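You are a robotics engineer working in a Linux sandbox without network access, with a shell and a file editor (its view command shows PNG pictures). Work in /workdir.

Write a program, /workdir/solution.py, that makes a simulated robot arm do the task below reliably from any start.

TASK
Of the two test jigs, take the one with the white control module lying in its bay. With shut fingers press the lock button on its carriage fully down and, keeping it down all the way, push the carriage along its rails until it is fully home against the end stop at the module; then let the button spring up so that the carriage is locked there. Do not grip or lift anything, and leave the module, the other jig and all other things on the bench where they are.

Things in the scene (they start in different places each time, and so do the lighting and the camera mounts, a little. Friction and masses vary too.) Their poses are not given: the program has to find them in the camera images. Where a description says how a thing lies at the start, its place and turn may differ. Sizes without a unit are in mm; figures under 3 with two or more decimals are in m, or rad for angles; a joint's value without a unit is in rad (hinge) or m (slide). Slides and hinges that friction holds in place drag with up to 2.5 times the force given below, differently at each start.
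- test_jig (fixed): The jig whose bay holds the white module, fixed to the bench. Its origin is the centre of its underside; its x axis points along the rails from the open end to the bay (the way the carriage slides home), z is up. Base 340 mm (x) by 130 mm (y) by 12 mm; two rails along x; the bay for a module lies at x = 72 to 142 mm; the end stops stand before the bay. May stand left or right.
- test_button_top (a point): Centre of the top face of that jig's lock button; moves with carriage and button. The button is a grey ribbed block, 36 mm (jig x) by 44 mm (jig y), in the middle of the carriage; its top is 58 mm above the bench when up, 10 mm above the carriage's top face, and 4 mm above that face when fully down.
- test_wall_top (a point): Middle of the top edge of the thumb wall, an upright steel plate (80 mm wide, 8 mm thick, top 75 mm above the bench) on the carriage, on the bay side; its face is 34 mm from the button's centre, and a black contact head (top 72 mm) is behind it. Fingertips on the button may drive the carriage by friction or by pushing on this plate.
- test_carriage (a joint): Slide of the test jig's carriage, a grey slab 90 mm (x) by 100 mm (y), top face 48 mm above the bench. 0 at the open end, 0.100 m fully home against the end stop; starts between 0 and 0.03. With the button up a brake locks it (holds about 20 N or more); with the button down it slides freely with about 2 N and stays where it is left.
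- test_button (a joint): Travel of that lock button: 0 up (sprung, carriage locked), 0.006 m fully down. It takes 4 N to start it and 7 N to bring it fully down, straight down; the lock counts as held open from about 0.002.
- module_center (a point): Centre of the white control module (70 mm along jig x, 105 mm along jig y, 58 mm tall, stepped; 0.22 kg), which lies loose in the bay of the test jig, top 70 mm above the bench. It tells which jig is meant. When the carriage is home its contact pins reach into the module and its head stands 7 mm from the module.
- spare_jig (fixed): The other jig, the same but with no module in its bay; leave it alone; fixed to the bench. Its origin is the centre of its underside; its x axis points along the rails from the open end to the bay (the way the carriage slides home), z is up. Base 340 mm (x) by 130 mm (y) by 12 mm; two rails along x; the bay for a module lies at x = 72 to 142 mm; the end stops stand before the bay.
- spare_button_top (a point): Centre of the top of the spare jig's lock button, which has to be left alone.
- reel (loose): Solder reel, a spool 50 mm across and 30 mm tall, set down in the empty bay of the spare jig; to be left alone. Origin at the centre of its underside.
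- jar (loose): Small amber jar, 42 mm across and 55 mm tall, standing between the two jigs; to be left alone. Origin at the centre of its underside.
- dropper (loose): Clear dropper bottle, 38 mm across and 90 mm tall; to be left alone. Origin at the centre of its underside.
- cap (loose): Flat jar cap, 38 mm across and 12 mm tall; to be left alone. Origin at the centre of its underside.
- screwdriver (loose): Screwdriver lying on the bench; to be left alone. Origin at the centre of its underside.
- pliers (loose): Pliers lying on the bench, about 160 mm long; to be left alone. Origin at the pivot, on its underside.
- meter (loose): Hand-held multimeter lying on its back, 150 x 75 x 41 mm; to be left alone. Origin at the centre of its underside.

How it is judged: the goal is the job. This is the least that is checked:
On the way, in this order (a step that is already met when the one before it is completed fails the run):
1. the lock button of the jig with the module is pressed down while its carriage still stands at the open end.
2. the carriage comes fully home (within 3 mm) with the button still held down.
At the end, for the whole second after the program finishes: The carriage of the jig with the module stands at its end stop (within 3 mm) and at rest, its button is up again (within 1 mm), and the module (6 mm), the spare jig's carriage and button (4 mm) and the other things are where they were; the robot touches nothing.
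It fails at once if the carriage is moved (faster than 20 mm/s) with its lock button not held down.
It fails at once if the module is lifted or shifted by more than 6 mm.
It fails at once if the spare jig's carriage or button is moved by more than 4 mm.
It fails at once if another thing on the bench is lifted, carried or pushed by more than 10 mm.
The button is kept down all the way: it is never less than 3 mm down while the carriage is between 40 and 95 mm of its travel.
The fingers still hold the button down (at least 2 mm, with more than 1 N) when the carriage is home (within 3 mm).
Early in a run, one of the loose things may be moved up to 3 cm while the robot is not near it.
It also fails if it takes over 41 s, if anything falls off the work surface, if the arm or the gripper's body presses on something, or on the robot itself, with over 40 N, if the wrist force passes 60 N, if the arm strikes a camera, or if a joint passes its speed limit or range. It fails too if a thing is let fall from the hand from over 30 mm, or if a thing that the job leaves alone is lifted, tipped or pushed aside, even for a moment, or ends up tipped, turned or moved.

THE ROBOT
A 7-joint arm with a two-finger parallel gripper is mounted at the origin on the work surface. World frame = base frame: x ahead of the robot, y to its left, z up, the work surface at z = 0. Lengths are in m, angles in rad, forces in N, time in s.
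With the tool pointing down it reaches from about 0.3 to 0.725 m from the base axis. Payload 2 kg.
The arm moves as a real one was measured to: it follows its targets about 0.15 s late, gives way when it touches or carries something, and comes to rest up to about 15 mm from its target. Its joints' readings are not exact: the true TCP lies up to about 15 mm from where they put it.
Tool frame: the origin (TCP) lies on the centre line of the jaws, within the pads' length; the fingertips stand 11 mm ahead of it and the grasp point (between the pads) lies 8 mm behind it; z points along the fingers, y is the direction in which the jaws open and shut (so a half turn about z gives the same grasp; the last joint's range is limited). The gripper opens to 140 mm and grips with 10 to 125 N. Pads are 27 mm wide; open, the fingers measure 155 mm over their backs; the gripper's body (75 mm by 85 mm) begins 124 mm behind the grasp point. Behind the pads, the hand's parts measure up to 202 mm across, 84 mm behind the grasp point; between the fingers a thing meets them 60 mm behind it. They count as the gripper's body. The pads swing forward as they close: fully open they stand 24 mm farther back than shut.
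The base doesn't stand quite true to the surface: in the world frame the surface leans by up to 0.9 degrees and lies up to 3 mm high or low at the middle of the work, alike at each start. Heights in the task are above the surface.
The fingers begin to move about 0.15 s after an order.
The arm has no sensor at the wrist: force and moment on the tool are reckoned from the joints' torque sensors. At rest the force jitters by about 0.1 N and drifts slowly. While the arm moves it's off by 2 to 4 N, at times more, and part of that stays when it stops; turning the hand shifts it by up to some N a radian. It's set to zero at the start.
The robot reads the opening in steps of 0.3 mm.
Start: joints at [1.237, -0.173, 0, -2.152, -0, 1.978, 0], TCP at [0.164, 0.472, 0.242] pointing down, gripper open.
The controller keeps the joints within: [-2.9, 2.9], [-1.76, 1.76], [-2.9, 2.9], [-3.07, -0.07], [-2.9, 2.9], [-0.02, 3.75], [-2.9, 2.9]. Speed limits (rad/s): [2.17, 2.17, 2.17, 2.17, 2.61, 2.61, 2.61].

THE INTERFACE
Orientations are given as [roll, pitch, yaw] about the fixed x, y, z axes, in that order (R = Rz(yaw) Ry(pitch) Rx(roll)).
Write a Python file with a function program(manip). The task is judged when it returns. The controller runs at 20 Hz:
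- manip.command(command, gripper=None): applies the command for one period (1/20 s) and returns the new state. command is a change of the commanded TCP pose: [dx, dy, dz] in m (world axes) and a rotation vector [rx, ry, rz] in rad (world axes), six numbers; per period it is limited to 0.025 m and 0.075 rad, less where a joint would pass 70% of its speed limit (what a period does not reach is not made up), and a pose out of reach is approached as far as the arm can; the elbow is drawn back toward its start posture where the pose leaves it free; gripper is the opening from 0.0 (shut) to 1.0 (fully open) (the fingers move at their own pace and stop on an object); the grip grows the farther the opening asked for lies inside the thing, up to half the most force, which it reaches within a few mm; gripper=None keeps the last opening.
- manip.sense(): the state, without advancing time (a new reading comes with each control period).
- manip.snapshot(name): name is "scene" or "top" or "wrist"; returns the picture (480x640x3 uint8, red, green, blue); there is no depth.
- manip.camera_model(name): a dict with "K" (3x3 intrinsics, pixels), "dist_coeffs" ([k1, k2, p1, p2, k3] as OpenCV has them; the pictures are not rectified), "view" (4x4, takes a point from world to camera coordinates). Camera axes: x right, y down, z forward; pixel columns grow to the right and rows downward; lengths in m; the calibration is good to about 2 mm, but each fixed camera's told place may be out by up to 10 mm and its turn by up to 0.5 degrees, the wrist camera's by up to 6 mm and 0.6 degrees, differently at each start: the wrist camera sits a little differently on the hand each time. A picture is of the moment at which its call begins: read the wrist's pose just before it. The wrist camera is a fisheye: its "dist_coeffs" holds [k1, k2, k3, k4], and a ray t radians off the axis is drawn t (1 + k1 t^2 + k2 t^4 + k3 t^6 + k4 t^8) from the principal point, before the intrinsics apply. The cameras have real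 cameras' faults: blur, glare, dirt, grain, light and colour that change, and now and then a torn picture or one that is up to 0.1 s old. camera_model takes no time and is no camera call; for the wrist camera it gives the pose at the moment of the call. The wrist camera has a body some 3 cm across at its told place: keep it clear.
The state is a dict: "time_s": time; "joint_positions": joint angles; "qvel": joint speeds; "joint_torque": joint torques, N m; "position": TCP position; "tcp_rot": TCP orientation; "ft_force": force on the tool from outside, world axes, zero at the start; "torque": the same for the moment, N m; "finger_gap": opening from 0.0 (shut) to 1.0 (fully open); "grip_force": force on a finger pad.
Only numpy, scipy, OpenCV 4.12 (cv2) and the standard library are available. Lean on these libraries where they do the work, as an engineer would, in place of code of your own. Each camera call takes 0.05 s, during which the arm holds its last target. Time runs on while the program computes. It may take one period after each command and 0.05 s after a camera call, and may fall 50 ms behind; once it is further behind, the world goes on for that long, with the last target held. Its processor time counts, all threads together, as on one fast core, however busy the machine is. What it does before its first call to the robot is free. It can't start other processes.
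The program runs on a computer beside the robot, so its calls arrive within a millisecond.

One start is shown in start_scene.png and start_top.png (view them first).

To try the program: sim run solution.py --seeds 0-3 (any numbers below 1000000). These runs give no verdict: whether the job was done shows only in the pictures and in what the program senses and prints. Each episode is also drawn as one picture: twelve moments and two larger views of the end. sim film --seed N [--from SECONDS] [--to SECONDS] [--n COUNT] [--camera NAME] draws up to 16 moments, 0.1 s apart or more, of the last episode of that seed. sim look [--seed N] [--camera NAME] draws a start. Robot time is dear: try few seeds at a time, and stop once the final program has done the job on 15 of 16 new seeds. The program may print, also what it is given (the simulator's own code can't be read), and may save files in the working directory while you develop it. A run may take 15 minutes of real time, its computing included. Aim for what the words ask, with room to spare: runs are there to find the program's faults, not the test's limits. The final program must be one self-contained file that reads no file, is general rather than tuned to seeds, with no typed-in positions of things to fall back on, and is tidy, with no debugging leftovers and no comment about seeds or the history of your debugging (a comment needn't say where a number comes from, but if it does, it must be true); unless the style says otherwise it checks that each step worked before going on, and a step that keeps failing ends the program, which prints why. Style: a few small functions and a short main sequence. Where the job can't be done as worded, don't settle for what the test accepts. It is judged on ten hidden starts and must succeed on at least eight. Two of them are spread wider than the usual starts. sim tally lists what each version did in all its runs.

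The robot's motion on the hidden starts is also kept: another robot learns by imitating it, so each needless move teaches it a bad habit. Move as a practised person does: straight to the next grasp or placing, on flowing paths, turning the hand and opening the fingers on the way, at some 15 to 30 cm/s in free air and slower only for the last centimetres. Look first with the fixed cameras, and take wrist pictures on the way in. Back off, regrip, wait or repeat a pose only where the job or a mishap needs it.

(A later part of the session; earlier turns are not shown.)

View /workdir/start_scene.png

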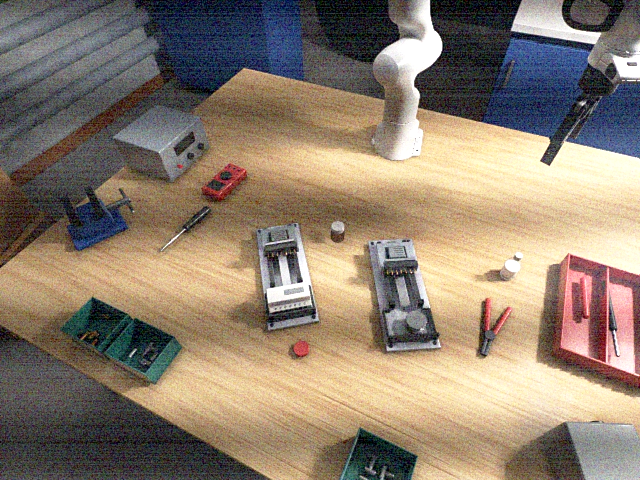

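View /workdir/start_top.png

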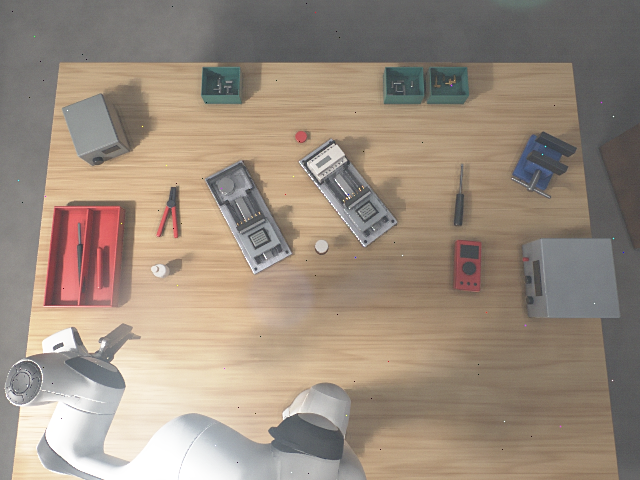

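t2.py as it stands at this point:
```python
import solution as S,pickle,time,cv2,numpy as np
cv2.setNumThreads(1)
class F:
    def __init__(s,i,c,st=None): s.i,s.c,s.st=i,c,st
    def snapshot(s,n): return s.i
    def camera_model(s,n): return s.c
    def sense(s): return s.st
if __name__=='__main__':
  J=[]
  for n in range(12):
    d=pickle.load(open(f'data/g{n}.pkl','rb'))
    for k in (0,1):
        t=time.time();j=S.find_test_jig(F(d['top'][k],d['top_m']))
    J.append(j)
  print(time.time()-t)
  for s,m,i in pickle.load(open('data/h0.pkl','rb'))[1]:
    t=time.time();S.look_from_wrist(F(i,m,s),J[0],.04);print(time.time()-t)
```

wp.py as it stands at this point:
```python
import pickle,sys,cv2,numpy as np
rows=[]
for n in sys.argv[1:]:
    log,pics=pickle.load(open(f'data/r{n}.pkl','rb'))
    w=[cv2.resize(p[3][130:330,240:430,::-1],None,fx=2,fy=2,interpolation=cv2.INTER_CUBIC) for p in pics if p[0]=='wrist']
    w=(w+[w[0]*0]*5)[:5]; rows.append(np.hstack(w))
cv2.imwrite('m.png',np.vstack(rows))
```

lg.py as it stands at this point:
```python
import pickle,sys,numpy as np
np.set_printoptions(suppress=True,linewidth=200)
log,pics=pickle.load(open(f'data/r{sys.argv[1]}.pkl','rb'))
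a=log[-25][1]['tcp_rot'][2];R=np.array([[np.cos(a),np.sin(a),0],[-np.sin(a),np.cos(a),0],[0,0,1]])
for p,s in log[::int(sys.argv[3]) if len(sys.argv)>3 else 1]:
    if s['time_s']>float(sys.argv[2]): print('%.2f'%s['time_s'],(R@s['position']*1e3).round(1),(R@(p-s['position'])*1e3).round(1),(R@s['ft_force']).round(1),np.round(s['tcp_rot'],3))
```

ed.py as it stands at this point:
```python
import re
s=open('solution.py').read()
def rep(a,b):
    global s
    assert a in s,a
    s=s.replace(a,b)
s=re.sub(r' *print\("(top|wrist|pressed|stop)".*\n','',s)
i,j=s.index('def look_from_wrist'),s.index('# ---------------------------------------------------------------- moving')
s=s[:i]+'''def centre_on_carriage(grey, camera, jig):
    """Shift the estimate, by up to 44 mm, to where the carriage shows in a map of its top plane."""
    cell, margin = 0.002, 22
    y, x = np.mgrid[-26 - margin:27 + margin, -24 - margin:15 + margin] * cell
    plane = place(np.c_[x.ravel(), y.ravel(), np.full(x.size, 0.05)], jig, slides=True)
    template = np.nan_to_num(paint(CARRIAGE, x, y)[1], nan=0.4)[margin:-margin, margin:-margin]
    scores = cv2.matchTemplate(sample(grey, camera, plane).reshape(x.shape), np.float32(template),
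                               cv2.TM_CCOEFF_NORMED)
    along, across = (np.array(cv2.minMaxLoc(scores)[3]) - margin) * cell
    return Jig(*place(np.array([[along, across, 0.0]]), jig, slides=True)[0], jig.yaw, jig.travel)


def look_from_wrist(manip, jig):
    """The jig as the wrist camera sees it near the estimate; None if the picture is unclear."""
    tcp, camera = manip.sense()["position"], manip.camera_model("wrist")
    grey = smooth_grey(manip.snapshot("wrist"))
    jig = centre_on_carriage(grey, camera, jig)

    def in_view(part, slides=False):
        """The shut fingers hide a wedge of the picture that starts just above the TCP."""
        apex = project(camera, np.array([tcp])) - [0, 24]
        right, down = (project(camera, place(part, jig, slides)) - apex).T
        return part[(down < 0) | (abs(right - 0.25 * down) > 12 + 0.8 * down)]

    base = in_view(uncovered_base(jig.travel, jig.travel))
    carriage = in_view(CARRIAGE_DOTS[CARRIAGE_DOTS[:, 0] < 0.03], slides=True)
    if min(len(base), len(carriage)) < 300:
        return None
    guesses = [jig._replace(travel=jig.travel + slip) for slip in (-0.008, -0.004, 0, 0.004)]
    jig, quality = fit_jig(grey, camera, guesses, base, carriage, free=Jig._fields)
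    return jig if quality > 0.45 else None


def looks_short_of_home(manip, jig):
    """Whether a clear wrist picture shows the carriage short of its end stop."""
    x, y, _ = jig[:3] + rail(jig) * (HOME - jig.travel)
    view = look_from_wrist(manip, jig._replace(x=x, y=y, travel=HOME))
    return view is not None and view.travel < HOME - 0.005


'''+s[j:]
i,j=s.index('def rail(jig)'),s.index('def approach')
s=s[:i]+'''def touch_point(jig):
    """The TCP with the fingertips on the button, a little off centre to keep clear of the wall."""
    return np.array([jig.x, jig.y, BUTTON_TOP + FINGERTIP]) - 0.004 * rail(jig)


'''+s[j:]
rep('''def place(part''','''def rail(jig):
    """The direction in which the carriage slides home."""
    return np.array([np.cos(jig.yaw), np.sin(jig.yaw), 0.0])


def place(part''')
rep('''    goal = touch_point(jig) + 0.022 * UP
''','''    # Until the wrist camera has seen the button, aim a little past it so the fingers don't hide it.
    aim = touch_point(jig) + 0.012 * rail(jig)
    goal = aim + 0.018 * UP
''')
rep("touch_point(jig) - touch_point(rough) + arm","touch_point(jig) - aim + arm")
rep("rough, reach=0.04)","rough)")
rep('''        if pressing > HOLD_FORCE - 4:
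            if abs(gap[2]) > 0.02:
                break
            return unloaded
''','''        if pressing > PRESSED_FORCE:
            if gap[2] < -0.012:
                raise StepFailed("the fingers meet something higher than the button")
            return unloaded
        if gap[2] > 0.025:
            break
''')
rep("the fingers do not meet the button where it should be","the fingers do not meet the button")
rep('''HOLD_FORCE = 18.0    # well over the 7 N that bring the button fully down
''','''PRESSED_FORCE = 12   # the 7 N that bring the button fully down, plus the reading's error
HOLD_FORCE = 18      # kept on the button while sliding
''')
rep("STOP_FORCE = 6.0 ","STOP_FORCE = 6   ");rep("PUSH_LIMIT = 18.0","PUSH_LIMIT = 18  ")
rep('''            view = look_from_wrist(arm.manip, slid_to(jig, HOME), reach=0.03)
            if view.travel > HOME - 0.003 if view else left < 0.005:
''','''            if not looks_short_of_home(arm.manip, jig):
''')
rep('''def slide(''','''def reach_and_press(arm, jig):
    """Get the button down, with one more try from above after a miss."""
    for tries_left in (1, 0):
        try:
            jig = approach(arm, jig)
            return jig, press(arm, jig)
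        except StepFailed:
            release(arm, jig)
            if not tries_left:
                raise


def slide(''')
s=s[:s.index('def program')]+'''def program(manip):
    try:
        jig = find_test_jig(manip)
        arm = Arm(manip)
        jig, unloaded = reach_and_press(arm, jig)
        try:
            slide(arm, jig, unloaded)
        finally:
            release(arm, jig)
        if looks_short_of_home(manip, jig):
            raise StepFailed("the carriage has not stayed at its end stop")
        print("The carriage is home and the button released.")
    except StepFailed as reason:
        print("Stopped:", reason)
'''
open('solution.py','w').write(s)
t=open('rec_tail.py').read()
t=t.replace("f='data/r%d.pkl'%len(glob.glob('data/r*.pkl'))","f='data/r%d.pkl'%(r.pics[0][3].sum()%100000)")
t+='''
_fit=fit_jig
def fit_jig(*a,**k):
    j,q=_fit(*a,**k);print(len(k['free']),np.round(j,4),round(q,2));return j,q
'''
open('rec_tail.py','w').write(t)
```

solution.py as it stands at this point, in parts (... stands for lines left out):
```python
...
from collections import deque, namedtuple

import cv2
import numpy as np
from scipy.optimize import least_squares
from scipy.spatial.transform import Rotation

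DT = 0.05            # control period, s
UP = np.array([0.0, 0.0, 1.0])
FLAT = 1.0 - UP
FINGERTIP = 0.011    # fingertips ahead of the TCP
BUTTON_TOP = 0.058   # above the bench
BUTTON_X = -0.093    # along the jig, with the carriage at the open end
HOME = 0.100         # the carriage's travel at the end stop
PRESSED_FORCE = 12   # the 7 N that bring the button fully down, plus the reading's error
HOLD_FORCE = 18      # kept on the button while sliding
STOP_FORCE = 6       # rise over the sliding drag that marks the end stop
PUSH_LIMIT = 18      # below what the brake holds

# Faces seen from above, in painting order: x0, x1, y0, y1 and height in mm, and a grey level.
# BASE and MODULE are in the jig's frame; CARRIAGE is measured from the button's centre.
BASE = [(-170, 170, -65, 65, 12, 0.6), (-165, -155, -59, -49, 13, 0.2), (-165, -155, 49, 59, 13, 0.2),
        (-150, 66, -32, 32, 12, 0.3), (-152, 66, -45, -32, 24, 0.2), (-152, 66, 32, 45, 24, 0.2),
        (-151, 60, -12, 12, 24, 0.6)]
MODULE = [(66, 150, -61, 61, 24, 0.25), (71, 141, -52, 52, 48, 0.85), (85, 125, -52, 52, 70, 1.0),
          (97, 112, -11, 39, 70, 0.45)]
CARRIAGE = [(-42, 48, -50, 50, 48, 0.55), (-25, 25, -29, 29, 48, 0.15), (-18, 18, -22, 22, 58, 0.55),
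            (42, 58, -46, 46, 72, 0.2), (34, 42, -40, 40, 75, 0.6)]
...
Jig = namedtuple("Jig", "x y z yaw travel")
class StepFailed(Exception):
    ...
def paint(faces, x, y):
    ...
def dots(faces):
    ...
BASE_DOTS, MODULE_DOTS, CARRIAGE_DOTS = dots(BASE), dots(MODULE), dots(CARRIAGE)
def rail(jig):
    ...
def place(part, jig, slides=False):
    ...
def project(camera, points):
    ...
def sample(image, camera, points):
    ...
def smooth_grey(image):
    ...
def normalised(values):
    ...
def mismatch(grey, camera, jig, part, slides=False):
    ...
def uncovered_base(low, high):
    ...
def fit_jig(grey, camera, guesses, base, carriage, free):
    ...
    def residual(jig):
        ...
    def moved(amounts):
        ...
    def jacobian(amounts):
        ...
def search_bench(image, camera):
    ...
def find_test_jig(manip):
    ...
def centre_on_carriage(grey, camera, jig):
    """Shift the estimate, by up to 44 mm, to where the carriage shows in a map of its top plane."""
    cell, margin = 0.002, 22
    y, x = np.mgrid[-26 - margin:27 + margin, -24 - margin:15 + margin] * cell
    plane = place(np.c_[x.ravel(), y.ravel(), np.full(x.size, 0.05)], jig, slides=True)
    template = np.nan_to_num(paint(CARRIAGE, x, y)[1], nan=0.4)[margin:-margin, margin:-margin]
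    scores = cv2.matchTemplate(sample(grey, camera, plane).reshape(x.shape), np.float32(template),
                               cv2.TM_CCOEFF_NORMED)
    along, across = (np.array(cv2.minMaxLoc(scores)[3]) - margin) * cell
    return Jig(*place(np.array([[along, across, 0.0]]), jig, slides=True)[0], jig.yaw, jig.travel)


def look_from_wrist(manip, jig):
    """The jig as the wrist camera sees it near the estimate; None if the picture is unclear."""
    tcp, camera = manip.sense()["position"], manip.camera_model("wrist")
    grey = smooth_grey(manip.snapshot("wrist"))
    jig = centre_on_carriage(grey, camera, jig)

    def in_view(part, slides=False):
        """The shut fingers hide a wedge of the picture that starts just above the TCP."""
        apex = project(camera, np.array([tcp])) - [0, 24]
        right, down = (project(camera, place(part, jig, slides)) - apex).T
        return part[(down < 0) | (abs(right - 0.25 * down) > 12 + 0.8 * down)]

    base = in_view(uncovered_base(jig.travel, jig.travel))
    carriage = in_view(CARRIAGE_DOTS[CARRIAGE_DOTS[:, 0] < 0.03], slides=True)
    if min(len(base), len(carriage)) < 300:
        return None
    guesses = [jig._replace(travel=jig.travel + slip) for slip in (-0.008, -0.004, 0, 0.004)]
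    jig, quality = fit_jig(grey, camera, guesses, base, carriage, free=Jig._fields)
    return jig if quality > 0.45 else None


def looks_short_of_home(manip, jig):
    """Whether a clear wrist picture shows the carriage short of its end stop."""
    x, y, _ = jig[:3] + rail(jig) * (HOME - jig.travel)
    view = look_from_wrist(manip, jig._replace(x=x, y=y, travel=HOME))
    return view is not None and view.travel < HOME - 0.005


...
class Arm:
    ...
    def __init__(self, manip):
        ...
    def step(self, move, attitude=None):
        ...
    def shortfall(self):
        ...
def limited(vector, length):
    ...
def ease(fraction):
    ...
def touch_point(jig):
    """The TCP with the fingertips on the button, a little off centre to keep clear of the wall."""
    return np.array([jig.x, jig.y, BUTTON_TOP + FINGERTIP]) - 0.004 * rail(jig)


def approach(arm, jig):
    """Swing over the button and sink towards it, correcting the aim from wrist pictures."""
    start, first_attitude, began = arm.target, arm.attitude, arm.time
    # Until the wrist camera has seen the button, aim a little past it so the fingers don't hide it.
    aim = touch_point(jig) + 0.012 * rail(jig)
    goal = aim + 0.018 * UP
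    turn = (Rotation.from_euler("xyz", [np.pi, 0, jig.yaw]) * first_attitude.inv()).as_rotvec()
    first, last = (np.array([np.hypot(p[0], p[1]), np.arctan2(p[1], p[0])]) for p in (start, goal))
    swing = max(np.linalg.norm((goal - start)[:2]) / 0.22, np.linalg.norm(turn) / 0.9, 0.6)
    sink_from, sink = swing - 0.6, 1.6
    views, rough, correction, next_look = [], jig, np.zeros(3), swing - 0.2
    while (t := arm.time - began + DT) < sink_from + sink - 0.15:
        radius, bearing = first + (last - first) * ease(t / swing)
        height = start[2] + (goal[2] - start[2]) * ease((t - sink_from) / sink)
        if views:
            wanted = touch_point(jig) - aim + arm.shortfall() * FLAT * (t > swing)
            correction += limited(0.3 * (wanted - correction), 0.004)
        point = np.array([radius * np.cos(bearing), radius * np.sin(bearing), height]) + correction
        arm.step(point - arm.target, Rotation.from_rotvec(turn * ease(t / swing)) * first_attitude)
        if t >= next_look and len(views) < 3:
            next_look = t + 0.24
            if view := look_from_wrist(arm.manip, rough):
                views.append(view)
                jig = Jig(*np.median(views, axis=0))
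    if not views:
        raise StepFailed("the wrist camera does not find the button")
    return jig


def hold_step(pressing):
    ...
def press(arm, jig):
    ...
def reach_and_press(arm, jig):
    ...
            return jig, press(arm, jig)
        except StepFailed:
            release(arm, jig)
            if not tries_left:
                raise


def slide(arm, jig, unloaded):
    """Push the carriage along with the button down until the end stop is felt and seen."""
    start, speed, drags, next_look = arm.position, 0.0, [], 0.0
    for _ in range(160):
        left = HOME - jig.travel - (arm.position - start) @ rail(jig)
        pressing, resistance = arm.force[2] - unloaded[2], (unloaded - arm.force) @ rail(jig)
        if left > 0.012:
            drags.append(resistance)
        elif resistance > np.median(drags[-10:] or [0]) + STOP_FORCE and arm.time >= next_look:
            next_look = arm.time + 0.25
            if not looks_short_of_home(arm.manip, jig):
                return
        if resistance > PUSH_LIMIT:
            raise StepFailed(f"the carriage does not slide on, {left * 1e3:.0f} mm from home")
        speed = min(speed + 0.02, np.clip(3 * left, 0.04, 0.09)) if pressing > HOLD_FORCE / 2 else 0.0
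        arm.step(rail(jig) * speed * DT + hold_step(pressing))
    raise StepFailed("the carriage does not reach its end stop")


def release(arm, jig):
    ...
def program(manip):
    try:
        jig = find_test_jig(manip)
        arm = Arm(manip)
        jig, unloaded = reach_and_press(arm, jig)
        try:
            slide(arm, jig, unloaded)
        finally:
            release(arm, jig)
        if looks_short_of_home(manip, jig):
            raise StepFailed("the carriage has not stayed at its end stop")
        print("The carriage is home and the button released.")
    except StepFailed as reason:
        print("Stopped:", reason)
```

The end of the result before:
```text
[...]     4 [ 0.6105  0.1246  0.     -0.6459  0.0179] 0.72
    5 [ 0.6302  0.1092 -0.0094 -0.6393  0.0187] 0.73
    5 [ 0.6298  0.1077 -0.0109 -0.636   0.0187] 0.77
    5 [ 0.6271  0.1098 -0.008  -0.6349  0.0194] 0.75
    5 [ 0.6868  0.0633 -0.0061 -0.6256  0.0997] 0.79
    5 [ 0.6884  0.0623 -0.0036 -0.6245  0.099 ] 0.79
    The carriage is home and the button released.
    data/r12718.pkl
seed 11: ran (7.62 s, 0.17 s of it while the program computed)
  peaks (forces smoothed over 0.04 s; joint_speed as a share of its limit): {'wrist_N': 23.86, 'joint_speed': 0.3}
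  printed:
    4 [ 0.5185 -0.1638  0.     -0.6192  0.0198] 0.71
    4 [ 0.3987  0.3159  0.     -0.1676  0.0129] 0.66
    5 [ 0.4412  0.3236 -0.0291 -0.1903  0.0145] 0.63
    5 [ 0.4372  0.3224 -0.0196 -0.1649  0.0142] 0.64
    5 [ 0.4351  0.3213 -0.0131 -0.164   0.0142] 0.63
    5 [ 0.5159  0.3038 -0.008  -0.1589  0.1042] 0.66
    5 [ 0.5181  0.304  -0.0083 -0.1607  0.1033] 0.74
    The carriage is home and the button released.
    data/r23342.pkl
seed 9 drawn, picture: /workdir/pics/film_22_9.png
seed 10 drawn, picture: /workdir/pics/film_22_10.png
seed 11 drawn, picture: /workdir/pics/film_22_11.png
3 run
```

```bash
cd /workdir; sed -i 's/by up to 44 mm/by up to 64 mm/; s/cell, margin = 0.002, 22/cell, margin = 0.002, 32/' solution.py
cat > t4.py <<'E'
from t2 import *
import glob
rng=np.random.default_rng(0);bad=none=n=0;T=[]
for f in sorted(glob.glob('data/r*.pkl')):
    log,pics=pickle.load(open(f,'rb'))
    j=S.find_test_jig(F(pics[0][3],pics[0][2]))
    for _,st,c,i in pics[1:4]:
        ref=S.look_from_wrist(F(i,c,st),j)
        for k in range(12):
            d=rng.uniform(-1,1,4)*[.05,.05,.06,.005];t=time.time()
            v=S.look_from_wrist(F(i,c,st),j._replace(x=ref.x+d[0],y=ref.y+d[1],yaw=ref.yaw+d[2],travel=j.travel+d[3]));n+=1;T.append(time.time()-t)
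            if v is None: none+=1;print(f,'none',d.round(3))
            elif np.hypot(v.x-ref.x,v.y-ref.y)>.003 or abs(v.yaw-ref.yaw)>.025: bad+=1;print(f,(np.array(v)-ref).round(3))
    # would the home check notice a carriage that is short?
print(n,none,bad,np.mean(T),max(T))
E
OMP_NUM_THREADS=1 python3 t4.py; python3 wp.py 57876 12718 23342; python3 lg.py 23342 1.2 2 | head -32
```

View /workdir/m.png

```text
324 0 0 0.026800151224489564 0.04649782180786133
1.27 [252.  436.5 239.9] [ 34.9 -14.2  -0.4] [-0.4  1.4  0.3] [-3.136  0.007  0.442]
1.38 [275.3 423.4 239.4] [ 31.5 -13.9  -4.5] [-2.5  0.4  1. ] [-3.137  0.008  0.313]
1.48 [295.5 409.5 237.1] [ 27.8 -11.6  -9.6] [-1.7 -0.9  1.2] [-3.139  0.012  0.193]
1.57 [313.1 397.3 232.8] [ 22.8  -9.1 -14.9] [-1.6 -1.1  2.6] [3.14  0.015 0.085]
1.73 [333.7 383.6 220.1] [ 16.3  -2.  -20. ] [ 0.2 -0.9  0.1] [ 3.134  0.017 -0.042]
1.82 [341.4 378.8 209.5] [ 16.    6.5 -22.8] [-3.6  0.3  2.4] [ 3.13   0.017 -0.093]
1.98 [353.5 378.9 189. ] [ 10.7  10.7 -23.6] [-0.4 -0.7  0.1] [ 3.128  0.009 -0.131]
2.08 [358.8 381.7 175.2] [ 10.9  11.9 -24.2] [-1.5  0.7  2.2] [ 3.123  0.005 -0.137]
2.23 [366.9 386.4 151.8] [  5.6   9.6 -21.4] [ 0.5 -0.1  0.8] [ 3.118 -0.    -0.142]
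2.33 [370.3 388.2 137.9] [  2.4   8.7 -20. ] [-1.  -0.8  1.1] [ 3.115 -0.    -0.146]
2.42 [371.9 389.7 124.1] [  1.2   8.2 -17.2] [0.  0.7 2.2] [ 3.113  0.    -0.149]
2.52 [372.1 390.8 111.4] [  0.9   7.3 -13.4] [-1.3  1.5  1.1] [ 3.112  0.001 -0.15 ]
2.62 [372.1 391.7 101. ] [ 1.   6.5 -9.7] [-1.4 -0.2  1.4] [ 3.111  0.001 -0.15 ]
2.73 [372.3 392.1  93.5] [ 0.8  6.1 -6.1] [-1.7 -0.1  0.5] [ 3.112  0.001 -0.151]
2.83 [372.7 392.3  88.7] [ 0.4  5.9 -5.3] [-0.9  0.5  1.2] [ 3.112  0.001 -0.152]
2.92 [372.9 392.4  85.6] [ 0.1  5.7 -6.2] [-0.7  0.8  2.1] [ 3.113  0.    -0.152]
3.02 [372.7 392.3  82.5] [ 0.1  5.6 -7.1] [-0.5  0.9  2.3] [ 3.114  0.    -0.153]
3.12 [372.4 392.1  78.9] [ 0.4  5.7 -7.3] [-1.1  0.8  1.4] [ 3.114  0.    -0.153]
3.23 [372.1 392.   74.9] [ 0.6  5.9 -7.3] [-1.7  0.1  1.1] [ 3.114  0.    -0.153]
3.33 [372.1 392.1  71.7] [ 0.6  5.7 -8.1] [-1.8 -0.8  4.4] [ 3.114  0.    -0.153]
3.42 [372.1 392.1  70.5] [  0.6   5.6 -10.2] [-2.  -0.2  5.7] [ 3.115  0.    -0.153]
3.52 [372.1 392.1  68.9] [  0.6   5.6 -11.8] [-2.  -0.2  7.1] [ 3.116 -0.    -0.153]
3.62 [372.3 392.3  67.3] [  0.5   5.4 -13. ] [-2.5 -3.7 15.2] [ 3.117 -0.001 -0.153]
3.73 [372.5 392.2  67.4] [  1.2   5.5 -14.5] [-2.6 -2.1 14.3] [ 3.118 -0.001 -0.154]
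3.83 [372.6 392.1  67.3] [  6.1   5.6 -15.7] [-2.6 -2.2 14.6] [ 3.118 -0.    -0.154]
3.92 [374.  392.   67.3] [ 13.2   5.8 -16.8] [-4.4 -0.8 15.2] [ 3.12  -0.002 -0.156]
4.03 [378.5 391.8  67.4] [ 17.7   6.1 -17.9] [-5.   0.1 15.4] [ 3.125 -0.006 -0.163]
4.12 [386.4 391.7  67.5] [ 18.9   6.2 -18.9] [-5.5 -0.4 16.7] [ 3.129 -0.009 -0.17 ]
4.22 [397.  391.6  67.6] [ 17.3   6.4 -19.8] [-4.6 -0.8 18.5] [ 3.132 -0.014 -0.172]
4.33 [408.4 391.5  67.8] [ 14.8   6.5 -20.3] [-4.2 -3.6 18.2] [ 3.135 -0.019 -0.172]
4.42 [419.5 391.3  68. ] [ 12.8   6.7 -20.8] [-3.4 -3.6 19.4] [ 3.137 -0.025 -0.172]
4.53 [430.  391.2  68.2] [ 11.2   6.9 -21. ] [-3.6 -2.1 20.3] [ 3.14  -0.03  -0.171]
```

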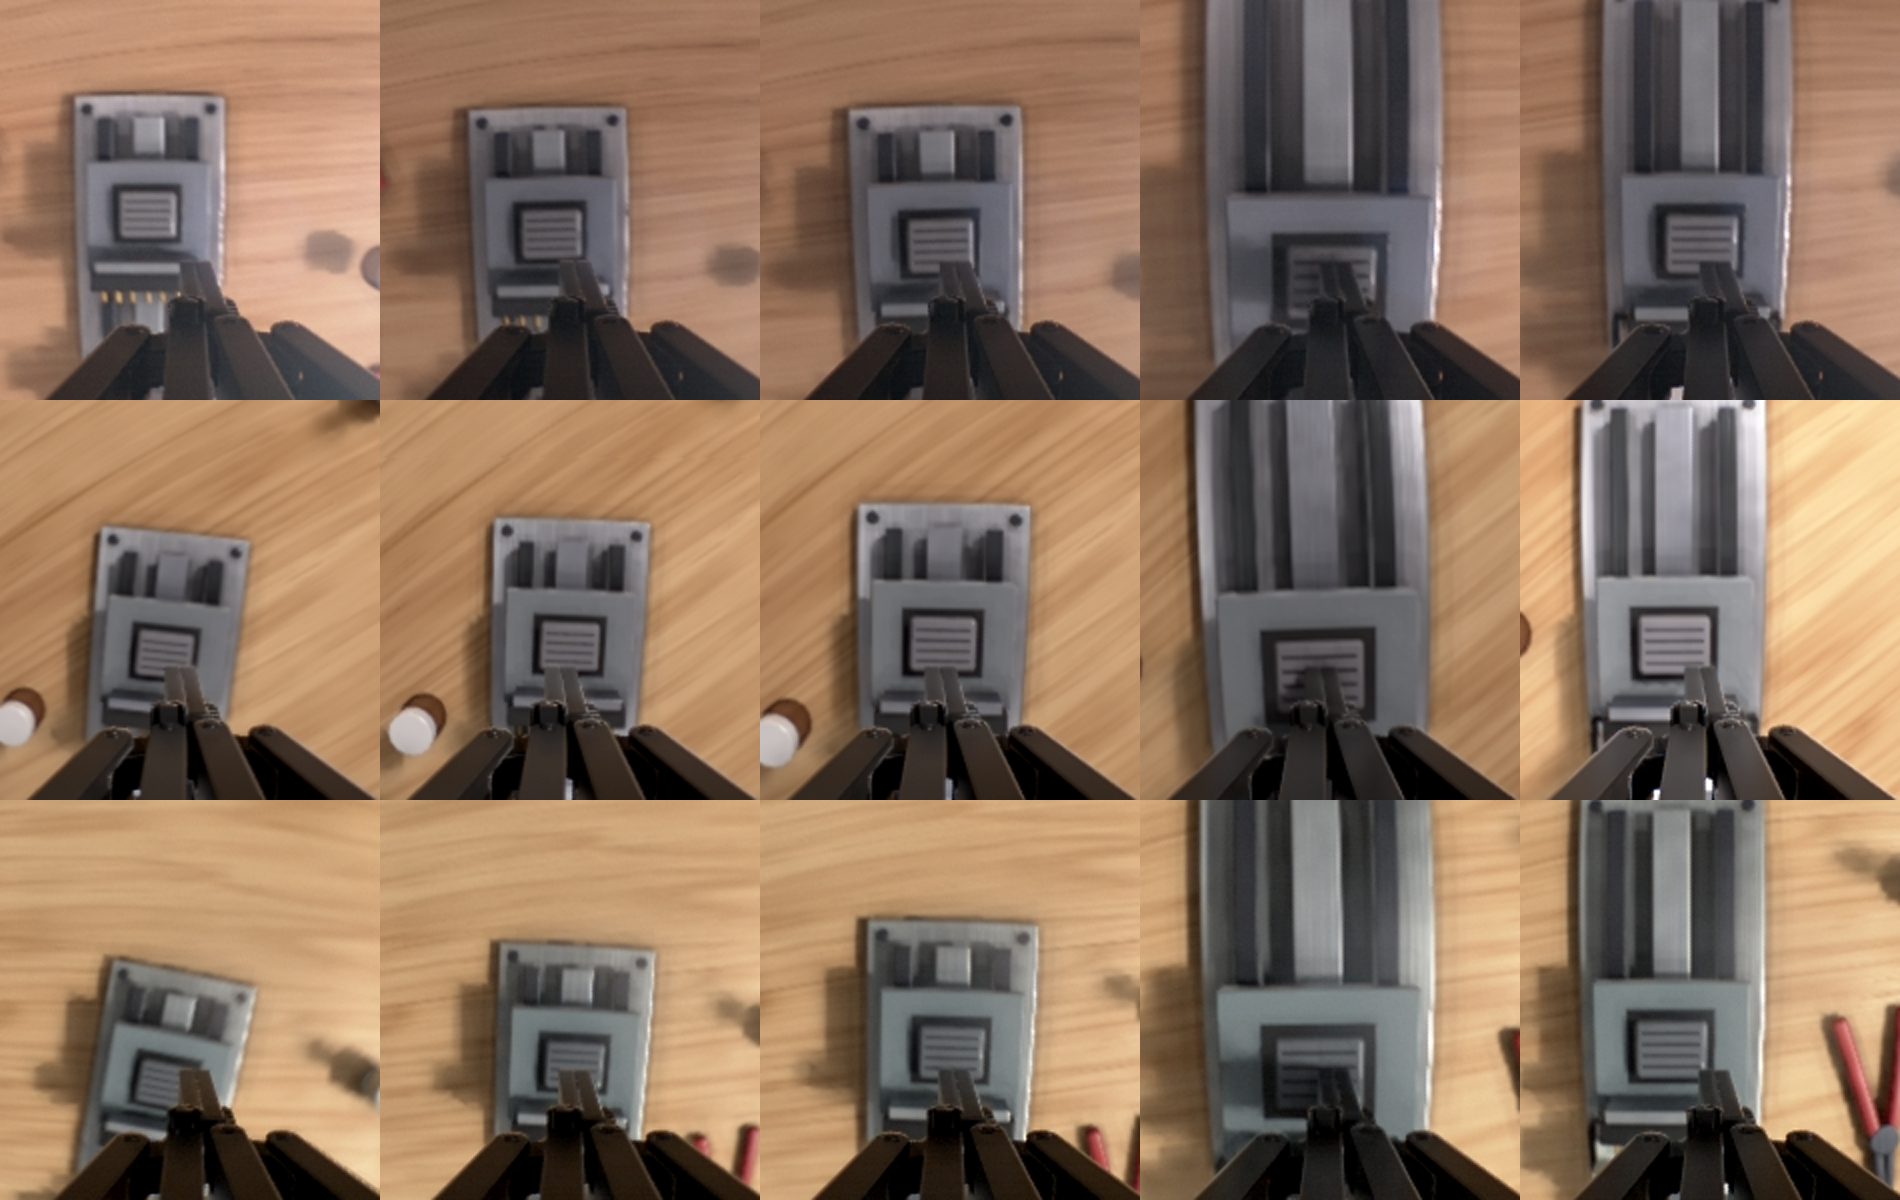

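```bash
cd /workdir; cat > ed.py <<'E'
s=open('solution.py').read()
def rep(a,b):
    global s
    assert a in s,a
    s=s.replace(a,b)
rep("- 0.004 * rail(jig)","- 0.007 * rail(jig)")
rep("+ 0.012 * rail(jig)","+ 0.016 * rail(jig)")
rep("for slip in (-0.008, -0.004, 0, 0.004)]","for slip in np.arange(-0.02, 0.009, 0.004)]")
rep('''def looks_short_of_home(manip, jig):
    """Whether a clear wrist picture shows the carriage short of its end stop."""''','''def seen_gap_to_home(manip, jig):
    """How far short of its end stop the wrist camera sees the carriage; NaN if it can't tell."""''')
rep("    return view is not None and view.travel < HOME - 0.005","    return HOME - view.travel if view else np.nan")
rep('''            if not looks_short_of_home(arm.manip, jig):
                return
''','''            if not seen_gap_to_home(arm.manip, jig) > SEEN_TOLERANCE:
                return lightest
''')
rep('''until the end stop is felt and seen."""
    start, speed, drags, next_look = arm.position, 0.0, [], 0.0
''','''until the end stop is felt.

    Pushes on while the wrist camera shows a gap. Returns the lightest force on the button.
    """
    start, speed, drags, next_look, lightest = arm.position, 0.0, [], 0.0, np.inf
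''')
rep("        if left > 0.012:\n","        lightest = min(lightest, pressing)\n        if left > 0.012:\n")
rep("            slide(arm, jig, unloaded)\n","            lightest = slide(arm, jig, unloaded)\n")
rep('''        if looks_short_of_home(manip, jig):
''','''        gap = seen_gap_to_home(manip, jig)
        if gap > SEEN_TOLERANCE:
''')
rep('''print("The carriage is home and the button released.")''','''print(f"Home and released: gap seen {gap * 1e3:.1f} mm, button held with {lightest:.0f} N or more.")''')
i,j=s.index('DT = '),s.index('# Faces seen')
s=s[:i]+'''UP = np.array([0.0, 0.0, 1.0])
FLAT = 1.0 - UP
DT = 0.05               # control period, s
FINGERTIP = 0.011       # fingertips ahead of the TCP, m
BUTTON_TOP = 0.058      # above the bench, m
BUTTON_X = -0.093       # along the jig with the carriage at the open end, m
HOME = 0.100            # the carriage's travel at the end stop, m
SEEN_TOLERANCE = 0.005  # error allowed for in the travel that the wrist camera reads, m
PRESSED_FORCE = 12      # the 7 N that bring the button fully down, plus the reading's error
HOLD_FORCE = 18         # kept on the button while sliding, N
STOP_FORCE = 6          # rise over the sliding drag that marks the end stop, N
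PUSH_LIMIT = 18         # below what the brake holds, N

'''+s[j:]
open('solution.py','w').write(s)
E
python3 ed.py; cat solution.py
cat > t5.py <<'E'
from t2 import *
import glob
T=[]
for f in sorted(glob.glob('data/r*.pkl')):
    log,pics=pickle.load(open(f,'rb'))
    j=S.find_test_jig(F(pics[0][3],pics[0][2]))
    _,st,c,i=pics[3];ref=S.look_from_wrist(F(i,c,st),j);t=time.time()
    print([round(1e3*(S.look_from_wrist(F(i,c,st),ref._replace(travel=ref.travel+d)).travel-ref.travel),1) for d in (0,.006,.012,.02)],[round(1e3*S.seen_gap_to_home(F(p[3],p[2],p[1]),ref),1) for p in pics[-2:]],round((time.time()-t)/6,3))
E
OMP_NUM_THREADS=1 python3 t5.py
```

```text
"""Press the lock button of the jig that holds the module and slide its carriage home."""
from collections import deque, namedtuple

import cv2
import numpy as np
from scipy.optimize import least_squares
from scipy.spatial.transform import Rotation

UP = np.array([0.0, 0.0, 1.0])
FLAT = 1.0 - UP
DT = 0.05               # control period, s
FINGERTIP = 0.011       # fingertips ahead of the TCP, m
BUTTON_TOP = 0.058      # above the bench, m
BUTTON_X = -0.093       # along the jig with the carriage at the open end, m
HOME = 0.100            # the carriage's travel at the end stop, m
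SEEN_TOLERANCE = 0.005  # error allowed for in the travel that the wrist camera reads, m
PRESSED_FORCE = 12      # the 7 N that bring the button fully down, plus the reading's error
HOLD_FORCE = 18         # kept on the button while sliding, N
STOP_FORCE = 6          # rise over the sliding drag that marks the end stop, N
PUSH_LIMIT = 18         # below what the brake holds, N

# Faces seen from above, in painting order: x0, x1, y0, y1 and height in mm, and a grey level.
# BASE and MODULE are in the jig's frame; CARRIAGE is measured from the button's centre.
BASE = [(-170, 170, -65, 65, 12, 0.6), (-165, -155, -59, -49, 13, 0.2), (-165, -155, 49, 59, 13, 0.2),
        (-150, 66, -32, 32, 12, 0.3), (-152, 66, -45, -32, 24, 0.2), (-152, 66, 32, 45, 24, 0.2),
        (-151, 60, -12, 12, 24, 0.6)]
MODULE = [(66, 150, -61, 61, 24, 0.25), (71, 141, -52, 52, 48, 0.85), (85, 125, -52, 52, 70, 1.0),
          (97, 112, -11, 39, 70, 0.45)]
CARRIAGE = [(-42, 48, -50, 50, 48, 0.55), (-25, 25, -29, 29, 48, 0.15), (-18, 18, -22, 22, 58, 0.55),
            (42, 58, -46, 46, 72, 0.2), (34, 42, -40, 40, 75, 0.6)]

# The bench point under the button's centre, the rails' heading and the carriage's travel.
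Jig = namedtuple("Jig", "x y z yaw travel")


class StepFailed(Exception):
    pass


# ---------------------------------------------------------------- seeing

def paint(faces, x, y):
    """Height and grey level of the faces at the points x, y; NaN beside them."""
    z, grey = np.full((2, *x.shape), np.nan)
    for x0, x1, y0, y1, height, level in faces:
        on = (x0 <= x * 1e3) & (x * 1e3 < x1) & (y0 <= y * 1e3) & (y * 1e3 < y1)
        z[on], grey[on] = height / 1e3, level
    return z, grey


def dots(faces):
    """The faces sampled every 2 mm, as rows of x, y, z and grey level."""
    x, y = np.mgrid[-0.1693:0.17:0.002, -0.0643:0.065:0.002]
    z, grey = paint(faces, x, y)
    return np.stack([x, y, z, grey], -1)[~np.isnan(z)]


BASE_DOTS, MODULE_DOTS, CARRIAGE_DOTS = dots(BASE), dots(MODULE), dots(CARRIAGE)


def rail(jig):
    """The direction in which the carriage slides home."""
    return np.array([np.cos(jig.yaw), np.sin(jig.yaw), 0.0])


def place(part, jig, slides=False):
    """World positions of a part's dots; a part that slides goes with the button."""
    shift = [0.0 if slides else -BUTTON_X - jig.travel, 0.0, 0.0]
    return Rotation.from_euler("z", jig.yaw).apply(part[:, :3] + shift) + jig[:3]


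def project(camera, points):
    seen = points @ camera["view"][:3, :3].T + camera["view"][:3, 3]
    rays = seen[..., :2] / seen[..., 2:]
    if len(camera["dist_coeffs"]) == 4:
        return cv2.fisheye.distortPoints(rays[None], camera["K"], camera["dist_coeffs"])[0]
    return rays * np.diag(camera["K"])[:2] + camera["K"][:2, 2]


def sample(image, camera, points):
    """The image's values where it shows the given world points."""
    pixels = project(camera, points).astype(np.float32)[None]
    return cv2.remap(image, pixels, None, cv2.INTER_LINEAR, borderMode=cv2.BORDER_REPLICATE)[0]


def smooth_grey(image):
    grey = cv2.medianBlur(cv2.cvtColor(image, cv2.COLOR_RGB2GRAY), 3)
    return cv2.GaussianBlur(grey.astype(np.float32), (0, 0), 1.2)


def normalised(values):
    values = values - values.mean()
    return values / (np.linalg.norm(values) + 1e-9)


def mismatch(grey, camera, jig, part, slides=False):
    """Picture minus model, free of exposure; half its square sum is 1 - correlation."""
    return normalised(sample(grey, camera, place(part, jig, slides))) - normalised(part[:, 3])


def uncovered_base(low, high):
    """The base's dots before the bay that no carriage with travel in low..high covers."""
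    x, y = BASE_DOTS[:, 0] - BUTTON_X, BASE_DOTS[:, 1]
    covered = (x > low - 0.044) & (x < high + 0.068) & (abs(y) < 0.054)
    return BASE_DOTS[~covered & (BASE_DOTS[:, 0] < 0.066)]


def fit_jig(grey, camera, guesses, base, carriage, free):
    """Refine the best guess in the fields named in free; returns the jig and its correlation."""
    def residual(jig):
        return np.r_[mismatch(grey, camera, jig, base), mismatch(grey, camera, jig, carriage, True)]

    start = min(guesses, key=lambda jig: np.sum(residual(jig) ** 2))
    steps = np.diag([0.001, 0.001, 0.003, 0.01, 0.001])[[name in free for name in Jig._fields]]

    def moved(amounts):
        return Jig(*(start + amounts @ steps))

    def jacobian(amounts):
        return np.transpose([residual(moved(amounts + d)) - residual(moved(amounts - d))
                             for d in np.eye(len(steps)) / 2])

    result = least_squares(lambda amounts: residual(moved(amounts)), np.zeros(len(steps)), jacobian,
                           method="lm", max_nfev=8, ftol=1e-3)
    return moved(result.x), 1 - result.cost / 2


def search_bench(image, camera):
    """Rough x, y, yaw of the two jigs: grey oblongs on the wood with the jig's pattern."""
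    cell, half = 0.007, 30
    y, x = np.mgrid[-0.68:0.68:cell, 0.1:1.05:cell]
    blurred = cv2.GaussianBlur(cv2.medianBlur(image, 3), (0, 0), 1).astype(np.float32)
    bench = sample(blurred, camera, np.c_[x.ravel(), y.ravel(), np.full(x.size, 0.03)])
    red, _, blue = cv2.split(bench.reshape(*x.shape, 3))
    coolness = (blue - red) / (blue + red + 1)
    v, u = np.mgrid[-half:half + 1, -half:half + 1] * cell
    yaws, scores = np.radians(np.arange(-78, 79, 6)), []
    for yaw in yaws:
        along, across = u * np.cos(yaw) + v * np.sin(yaw), v * np.cos(yaw) - u * np.sin(yaw)
        base, top = paint(BASE, along, across)[1], paint(CARRIAGE, along - BUTTON_X - 0.015, across)[1]
        pattern = np.nan_to_num(np.where(np.isnan(top), base, top), nan=BASE[0][-1])
        inside = ~np.isnan(base)
        matches = [(blue, cv2.GaussianBlur(pattern, (0, 0), 0.7), inside & (along < 0.066)),
                   (coolness, inside, (abs(along) < 0.195) & (abs(across) < 0.09))]
        scores.append(sum(cv2.matchTemplate(channel, np.float32(template), cv2.TM_CCOEFF_NORMED,
                                            mask=np.float32(mask)) for channel, template, mask in matches))
    scores = np.nan_to_num(np.array(scores), posinf=0, neginf=0)
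    x, y = x[half:-half, half:-half], y[half:-half, half:-half]
    for _ in range(2):
        turn, row, column = np.unravel_index(scores.argmax(), scores.shape)
        yield x[row, column], y[row, column], yaws[turn]
        scores[:, np.hypot(x - x[row, column], y - y[row, column]) < 0.15] = 0


def find_test_jig(manip):
    """The jig with the module in its bay, from the top camera."""
    camera = manip.camera_model("top")
    for _ in range(4):
        image = manip.snapshot("top")
        grey, found = smooth_grey(image), []
        for x, y, yaw in search_bench(image, camera):
            guesses = [Jig(x + (BUTTON_X + travel + slip) * np.cos(yaw),
                           y + (BUTTON_X + travel + slip) * np.sin(yaw), 0.0, yaw, travel)
                       for travel in np.arange(0, 0.031, 0.005) for slip in (-0.005, 0, 0.005)]
            jig, quality = fit_jig(grey, camera, guesses, uncovered_base(0, 0.03), CARRIAGE_DOTS,
                                   free=("x", "y", "yaw", "travel"))
            module = np.mean([1 - np.sum(mismatch(grey, camera, jig, part) ** 2) / 2
                              for part in (MODULE_DOTS, MODULE_DOTS[MODULE_DOTS[:, 2] > 0.06])])
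            found.append((module, quality, jig))
        (empty, _, _), (module, quality, jig) = sorted(found)
        if quality > 0.45 and module > max(0.35, empty + 0.15):
            return jig
    raise StepFailed("the top camera shows no jig with a module in its bay")


def centre_on_carriage(grey, camera, jig):
    """Shift the estimate, by up to 64 mm, to where the carriage shows in a map of its top plane."""
    cell, margin = 0.002, 32
    y, x = np.mgrid[-26 - margin:27 + margin, -24 - margin:15 + margin] * cell
    plane = place(np.c_[x.ravel(), y.ravel(), np.full(x.size, 0.05)], jig, slides=True)
    template = np.nan_to_num(paint(CARRIAGE, x, y)[1], nan=0.4)[margin:-margin, margin:-margin]
    scores = cv2.matchTemplate(sample(grey, camera, plane).reshape(x.shape), np.float32(template),
                               cv2.TM_CCOEFF_NORMED)
    along, across = (np.array(cv2.minMaxLoc(scores)[3]) - margin) * cell
    return Jig(*place(np.array([[along, across, 0.0]]), jig, slides=True)[0], jig.yaw, jig.travel)


def look_from_wrist(manip, jig):
    """The jig as the wrist camera sees it near the estimate; None if the picture is unclear."""
    tcp, camera = manip.sense()["position"], manip.camera_model("wrist")
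    grey = smooth_grey(manip.snapshot("wrist"))
    jig = centre_on_carriage(grey, camera, jig)

    def in_view(part, slides=False):
        """The shut fingers hide a wedge of the picture that starts just above the TCP."""
        apex = project(camera, np.array([tcp])) - [0, 24]
        right, down = (project(camera, place(part, jig, slides)) - apex).T
        return part[(down < 0) | (abs(right - 0.25 * down) > 12 + 0.8 * down)]

    base = in_view(uncovered_base(jig.travel, jig.travel))
    carriage = in_view(CARRIAGE_DOTS[CARRIAGE_DOTS[:, 0] < 0.03], slides=True)
    if min(len(base), len(carriage)) < 300:
        return None
    guesses = [jig._replace(travel=jig.travel + slip) for slip in np.arange(-0.02, 0.009, 0.004)]
    jig, quality = fit_jig(grey, camera, guesses, base, carriage, free=Jig._fields)
    return jig if quality > 0.45 else None


def seen_gap_to_home(manip, jig):
    """How far short of its end stop the wrist camera sees the carriage; NaN if it can't tell."""
    x, y, _ = jig[:3] + rail(jig) * (HOME - jig.travel)
    view = look_from_wrist(manip, jig._replace(x=x, y=y, travel=HOME))
    return HOME - view.travel if view else np.nan


# ---------------------------------------------------------------- moving

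class Arm:
    """Sends absolute targets, fingers shut, and keeps track of how the arm follows them."""

    def __init__(self, manip):
        self.manip, self.state = manip, manip.sense()
        self.target = self.position.copy()
        self.attitude = Rotation.from_euler("xyz", self.state["tcp_rot"])
        self.recent_targets = deque([self.target] * 4, maxlen=4)
        self.recent_forces = deque(maxlen=6)

    position = property(lambda self: np.array(self.state["position"]))
    time = property(lambda self: self.manip.sense()["time_s"])
    force = property(lambda self: np.mean(list(self.recent_forces)[-2:], axis=0))
    steady_force = property(lambda self: np.mean(self.recent_forces, axis=0))

    def step(self, move, attitude=None):
        move = limited(move, 0.024)
        turn = np.zeros(3) if attitude is None else limited((attitude * self.attitude.inv()).as_rotvec(), 0.07)
        self.state = self.manip.command(np.r_[move, turn], gripper=0.0)
        self.target = self.target + move
        self.attitude = Rotation.from_rotvec(turn) * self.attitude
        self.recent_targets.append(self.target)
        self.recent_forces.append(self.state["ft_force"])

    def shortfall(self):
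        """How far the arm is from the target that it should have reached by now."""
        return self.recent_targets[0] - self.position


def limited(vector, length):
    return vector * min(1.0, length / (np.linalg.norm(vector) + 1e-12))


def ease(fraction):
    fraction = np.clip(fraction, 0, 1)
    return fraction ** 2 * (3 - 2 * fraction)


def touch_point(jig):
    """The TCP with the fingertips on the button, a little off centre to keep clear of the wall."""
    return np.array([jig.x, jig.y, BUTTON_TOP + FINGERTIP]) - 0.007 * rail(jig)


def approach(arm, jig):
    """Swing over the button and sink towards it, correcting the aim from wrist pictures."""
    start, first_attitude, began = arm.target, arm.attitude, arm.time
    # Until the wrist camera has seen the button, aim a little past it so the fingers don't hide it.
    aim = touch_point(jig) + 0.016 * rail(jig)
    goal = aim + 0.018 * UP
    turn = (Rotation.from_euler("xyz", [np.pi, 0, jig.yaw]) * first_attitude.inv()).as_rotvec()
    first, last = (np.array([np.hypot(p[0], p[1]), np.arctan2(p[1], p[0])]) for p in (start, goal))
    swing = max(np.linalg.norm((goal - start)[:2]) / 0.22, np.linalg.norm(turn) / 0.9, 0.6)
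    sink_from, sink = swing - 0.6, 1.6
    views, rough, correction, next_look = [], jig, np.zeros(3), swing - 0.2
    while (t := arm.time - began + DT) < sink_from + sink - 0.15:
        radius, bearing = first + (last - first) * ease(t / swing)
        height = start[2] + (goal[2] - start[2]) * ease((t - sink_from) / sink)
        if views:
            wanted = touch_point(jig) - aim + arm.shortfall() * FLAT * (t > swing)
            correction += limited(0.3 * (wanted - correction), 0.004)
        point = np.array([radius * np.cos(bearing), radius * np.sin(bearing), height]) + correction
        arm.step(point - arm.target, Rotation.from_rotvec(turn * ease(t / swing)) * first_attitude)
        if t >= next_look and len(views) < 3:
            next_look = t + 0.24
            if view := look_from_wrist(arm.manip, rough):
                views.append(view)
                jig = Jig(*np.median(views, axis=0))
    if not views:
        raise StepFailed("the wrist camera does not find the button")
    return jig


def hold_step(pressing):
    """The vertical move that brings the pressing force towards HOLD_FORCE."""
    return UP * np.clip(0.00011 * (pressing - HOLD_FORCE), -0.002, 0.001)


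def press(arm, jig):
    """Press the button fully down; returns the force reading without contact."""
    unloaded = arm.steady_force
    for _ in range(60):
        pressing, gap = arm.force[2] - unloaded[2], touch_point(jig) - arm.position
        if pressing > PRESSED_FORCE:
            if gap[2] < -0.012:
                raise StepFailed("the fingers meet something higher than the button")
            return unloaded
        if gap[2] > 0.025:
            break
        arm.step(hold_step(pressing) + limited(0.1 * gap * FLAT, 0.001) * (pressing < 3))
    raise StepFailed("the fingers do not meet the button")


def reach_and_press(arm, jig):
    """Get the button down, with one more try from above after a miss."""
    for tries_left in (1, 0):
        try:
            jig = approach(arm, jig)
            return jig, press(arm, jig)
        except StepFailed:
            release(arm, jig)
            if not tries_left:
                raise


def slide(arm, jig, unloaded):
    """Push the carriage along with the button down until the end stop is felt.

    Pushes on while the wrist camera shows a gap. Returns the lightest force on the button.
    """
    start, speed, drags, next_look, lightest = arm.position, 0.0, [], 0.0, np.inf
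    for _ in range(160):
        left = HOME - jig.travel - (arm.position - start) @ rail(jig)
        pressing, resistance = arm.force[2] - unloaded[2], (unloaded - arm.force) @ rail(jig)
        lightest = min(lightest, pressing)
        if left > 0.012:
            drags.append(resistance)
        elif resistance > np.median(drags[-10:] or [0]) + STOP_FORCE and arm.time >= next_look:
            next_look = arm.time + 0.25
            if not seen_gap_to_home(arm.manip, jig) > SEEN_TOLERANCE:
                return lightest
        if resistance > PUSH_LIMIT:
            raise StepFailed(f"the carriage does not slide on, {left * 1e3:.0f} mm from home")
        speed = min(speed + 0.02, np.clip(3 * left, 0.04, 0.09)) if pressing > HOLD_FORCE / 2 else 0.0
        arm.step(rail(jig) * speed * DT + hold_step(pressing))
    raise StepFailed("the carriage does not reach its end stop")


def release(arm, jig):
    """Ease the push off while lifting clear, so that the button locks the carriage where it is."""
    start, lead = arm.target, max((arm.target - arm.position) @ rail(jig), 0)
    for t in np.linspace(DT, 1, 20):
        back = 0.6 * lead * ease(t / 0.4) + 0.015 * ease(t)
        arm.step(start - rail(jig) * back + UP * 0.1 * ease(t) - arm.target)


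def program(manip):
    try:
        jig = find_test_jig(manip)
        arm = Arm(manip)
        jig, unloaded = reach_and_press(arm, jig)
        try:
            lightest = slide(arm, jig, unloaded)
        finally:
            release(arm, jig)
        gap = seen_gap_to_home(manip, jig)
        if gap > SEEN_TOLERANCE:
            raise StepFailed("the carriage has not stayed at its end stop")
        print(f"Home and released: gap seen {gap * 1e3:.1f} mm, button held with {lightest:.0f} N or more.")
    except StepFailed as reason:
        print("Stopped:", reason)
[np.float64(-0.1), np.float64(1.5), np.float64(2.6), np.float64(2.5)] [np.float64(-1.7), np.float64(-0.2)] 0.039
[np.float64(0.0), np.float64(1.4), np.float64(3.1), np.float64(3.7)] [np.float64(-1.3), np.float64(-0.7)] 0.039
[np.float64(-0.0), np.float64(1.1), np.float64(2.8), np.float64(3.1)] [np.float64(0.2), np.float64(1.2)] 0.034
[np.float64(-0.1), np.float64(1.5), np.float64(3.8), np.float64(3.8)] [np.float64(-2.5), np.float64(-3.1)] 0.037
[np.float64(0.4), np.float64(2.3), np.float64(4.8), np.float64(12.3)] [np.float64(-4.4), np.float64(-3.6)] 0.036
[np.float64(0.2), np.float64(2.0), np.float64(3.3), np.float64(2.9)] [np.float64(1.7), np.float64(2.0)] 0.04
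[np.float64(0.0), np.float64(1.4), np.float64(1.9), np.float64(1.8)] [np.float64(-0.8), np.float64(-0.2)] 0.037
[np.float64(0.3), np.float64(1.7), np.float64(2.7), np.float64(2.5)] [np.float64(-1.6), np.float64(-0.7)] 0.039
[np.float64(0.2), np.float64(1.4), np.float64(2.8), np.float64(1.6)] [np.float64(-3.0), np.float64(-1.7)] 0.021
```

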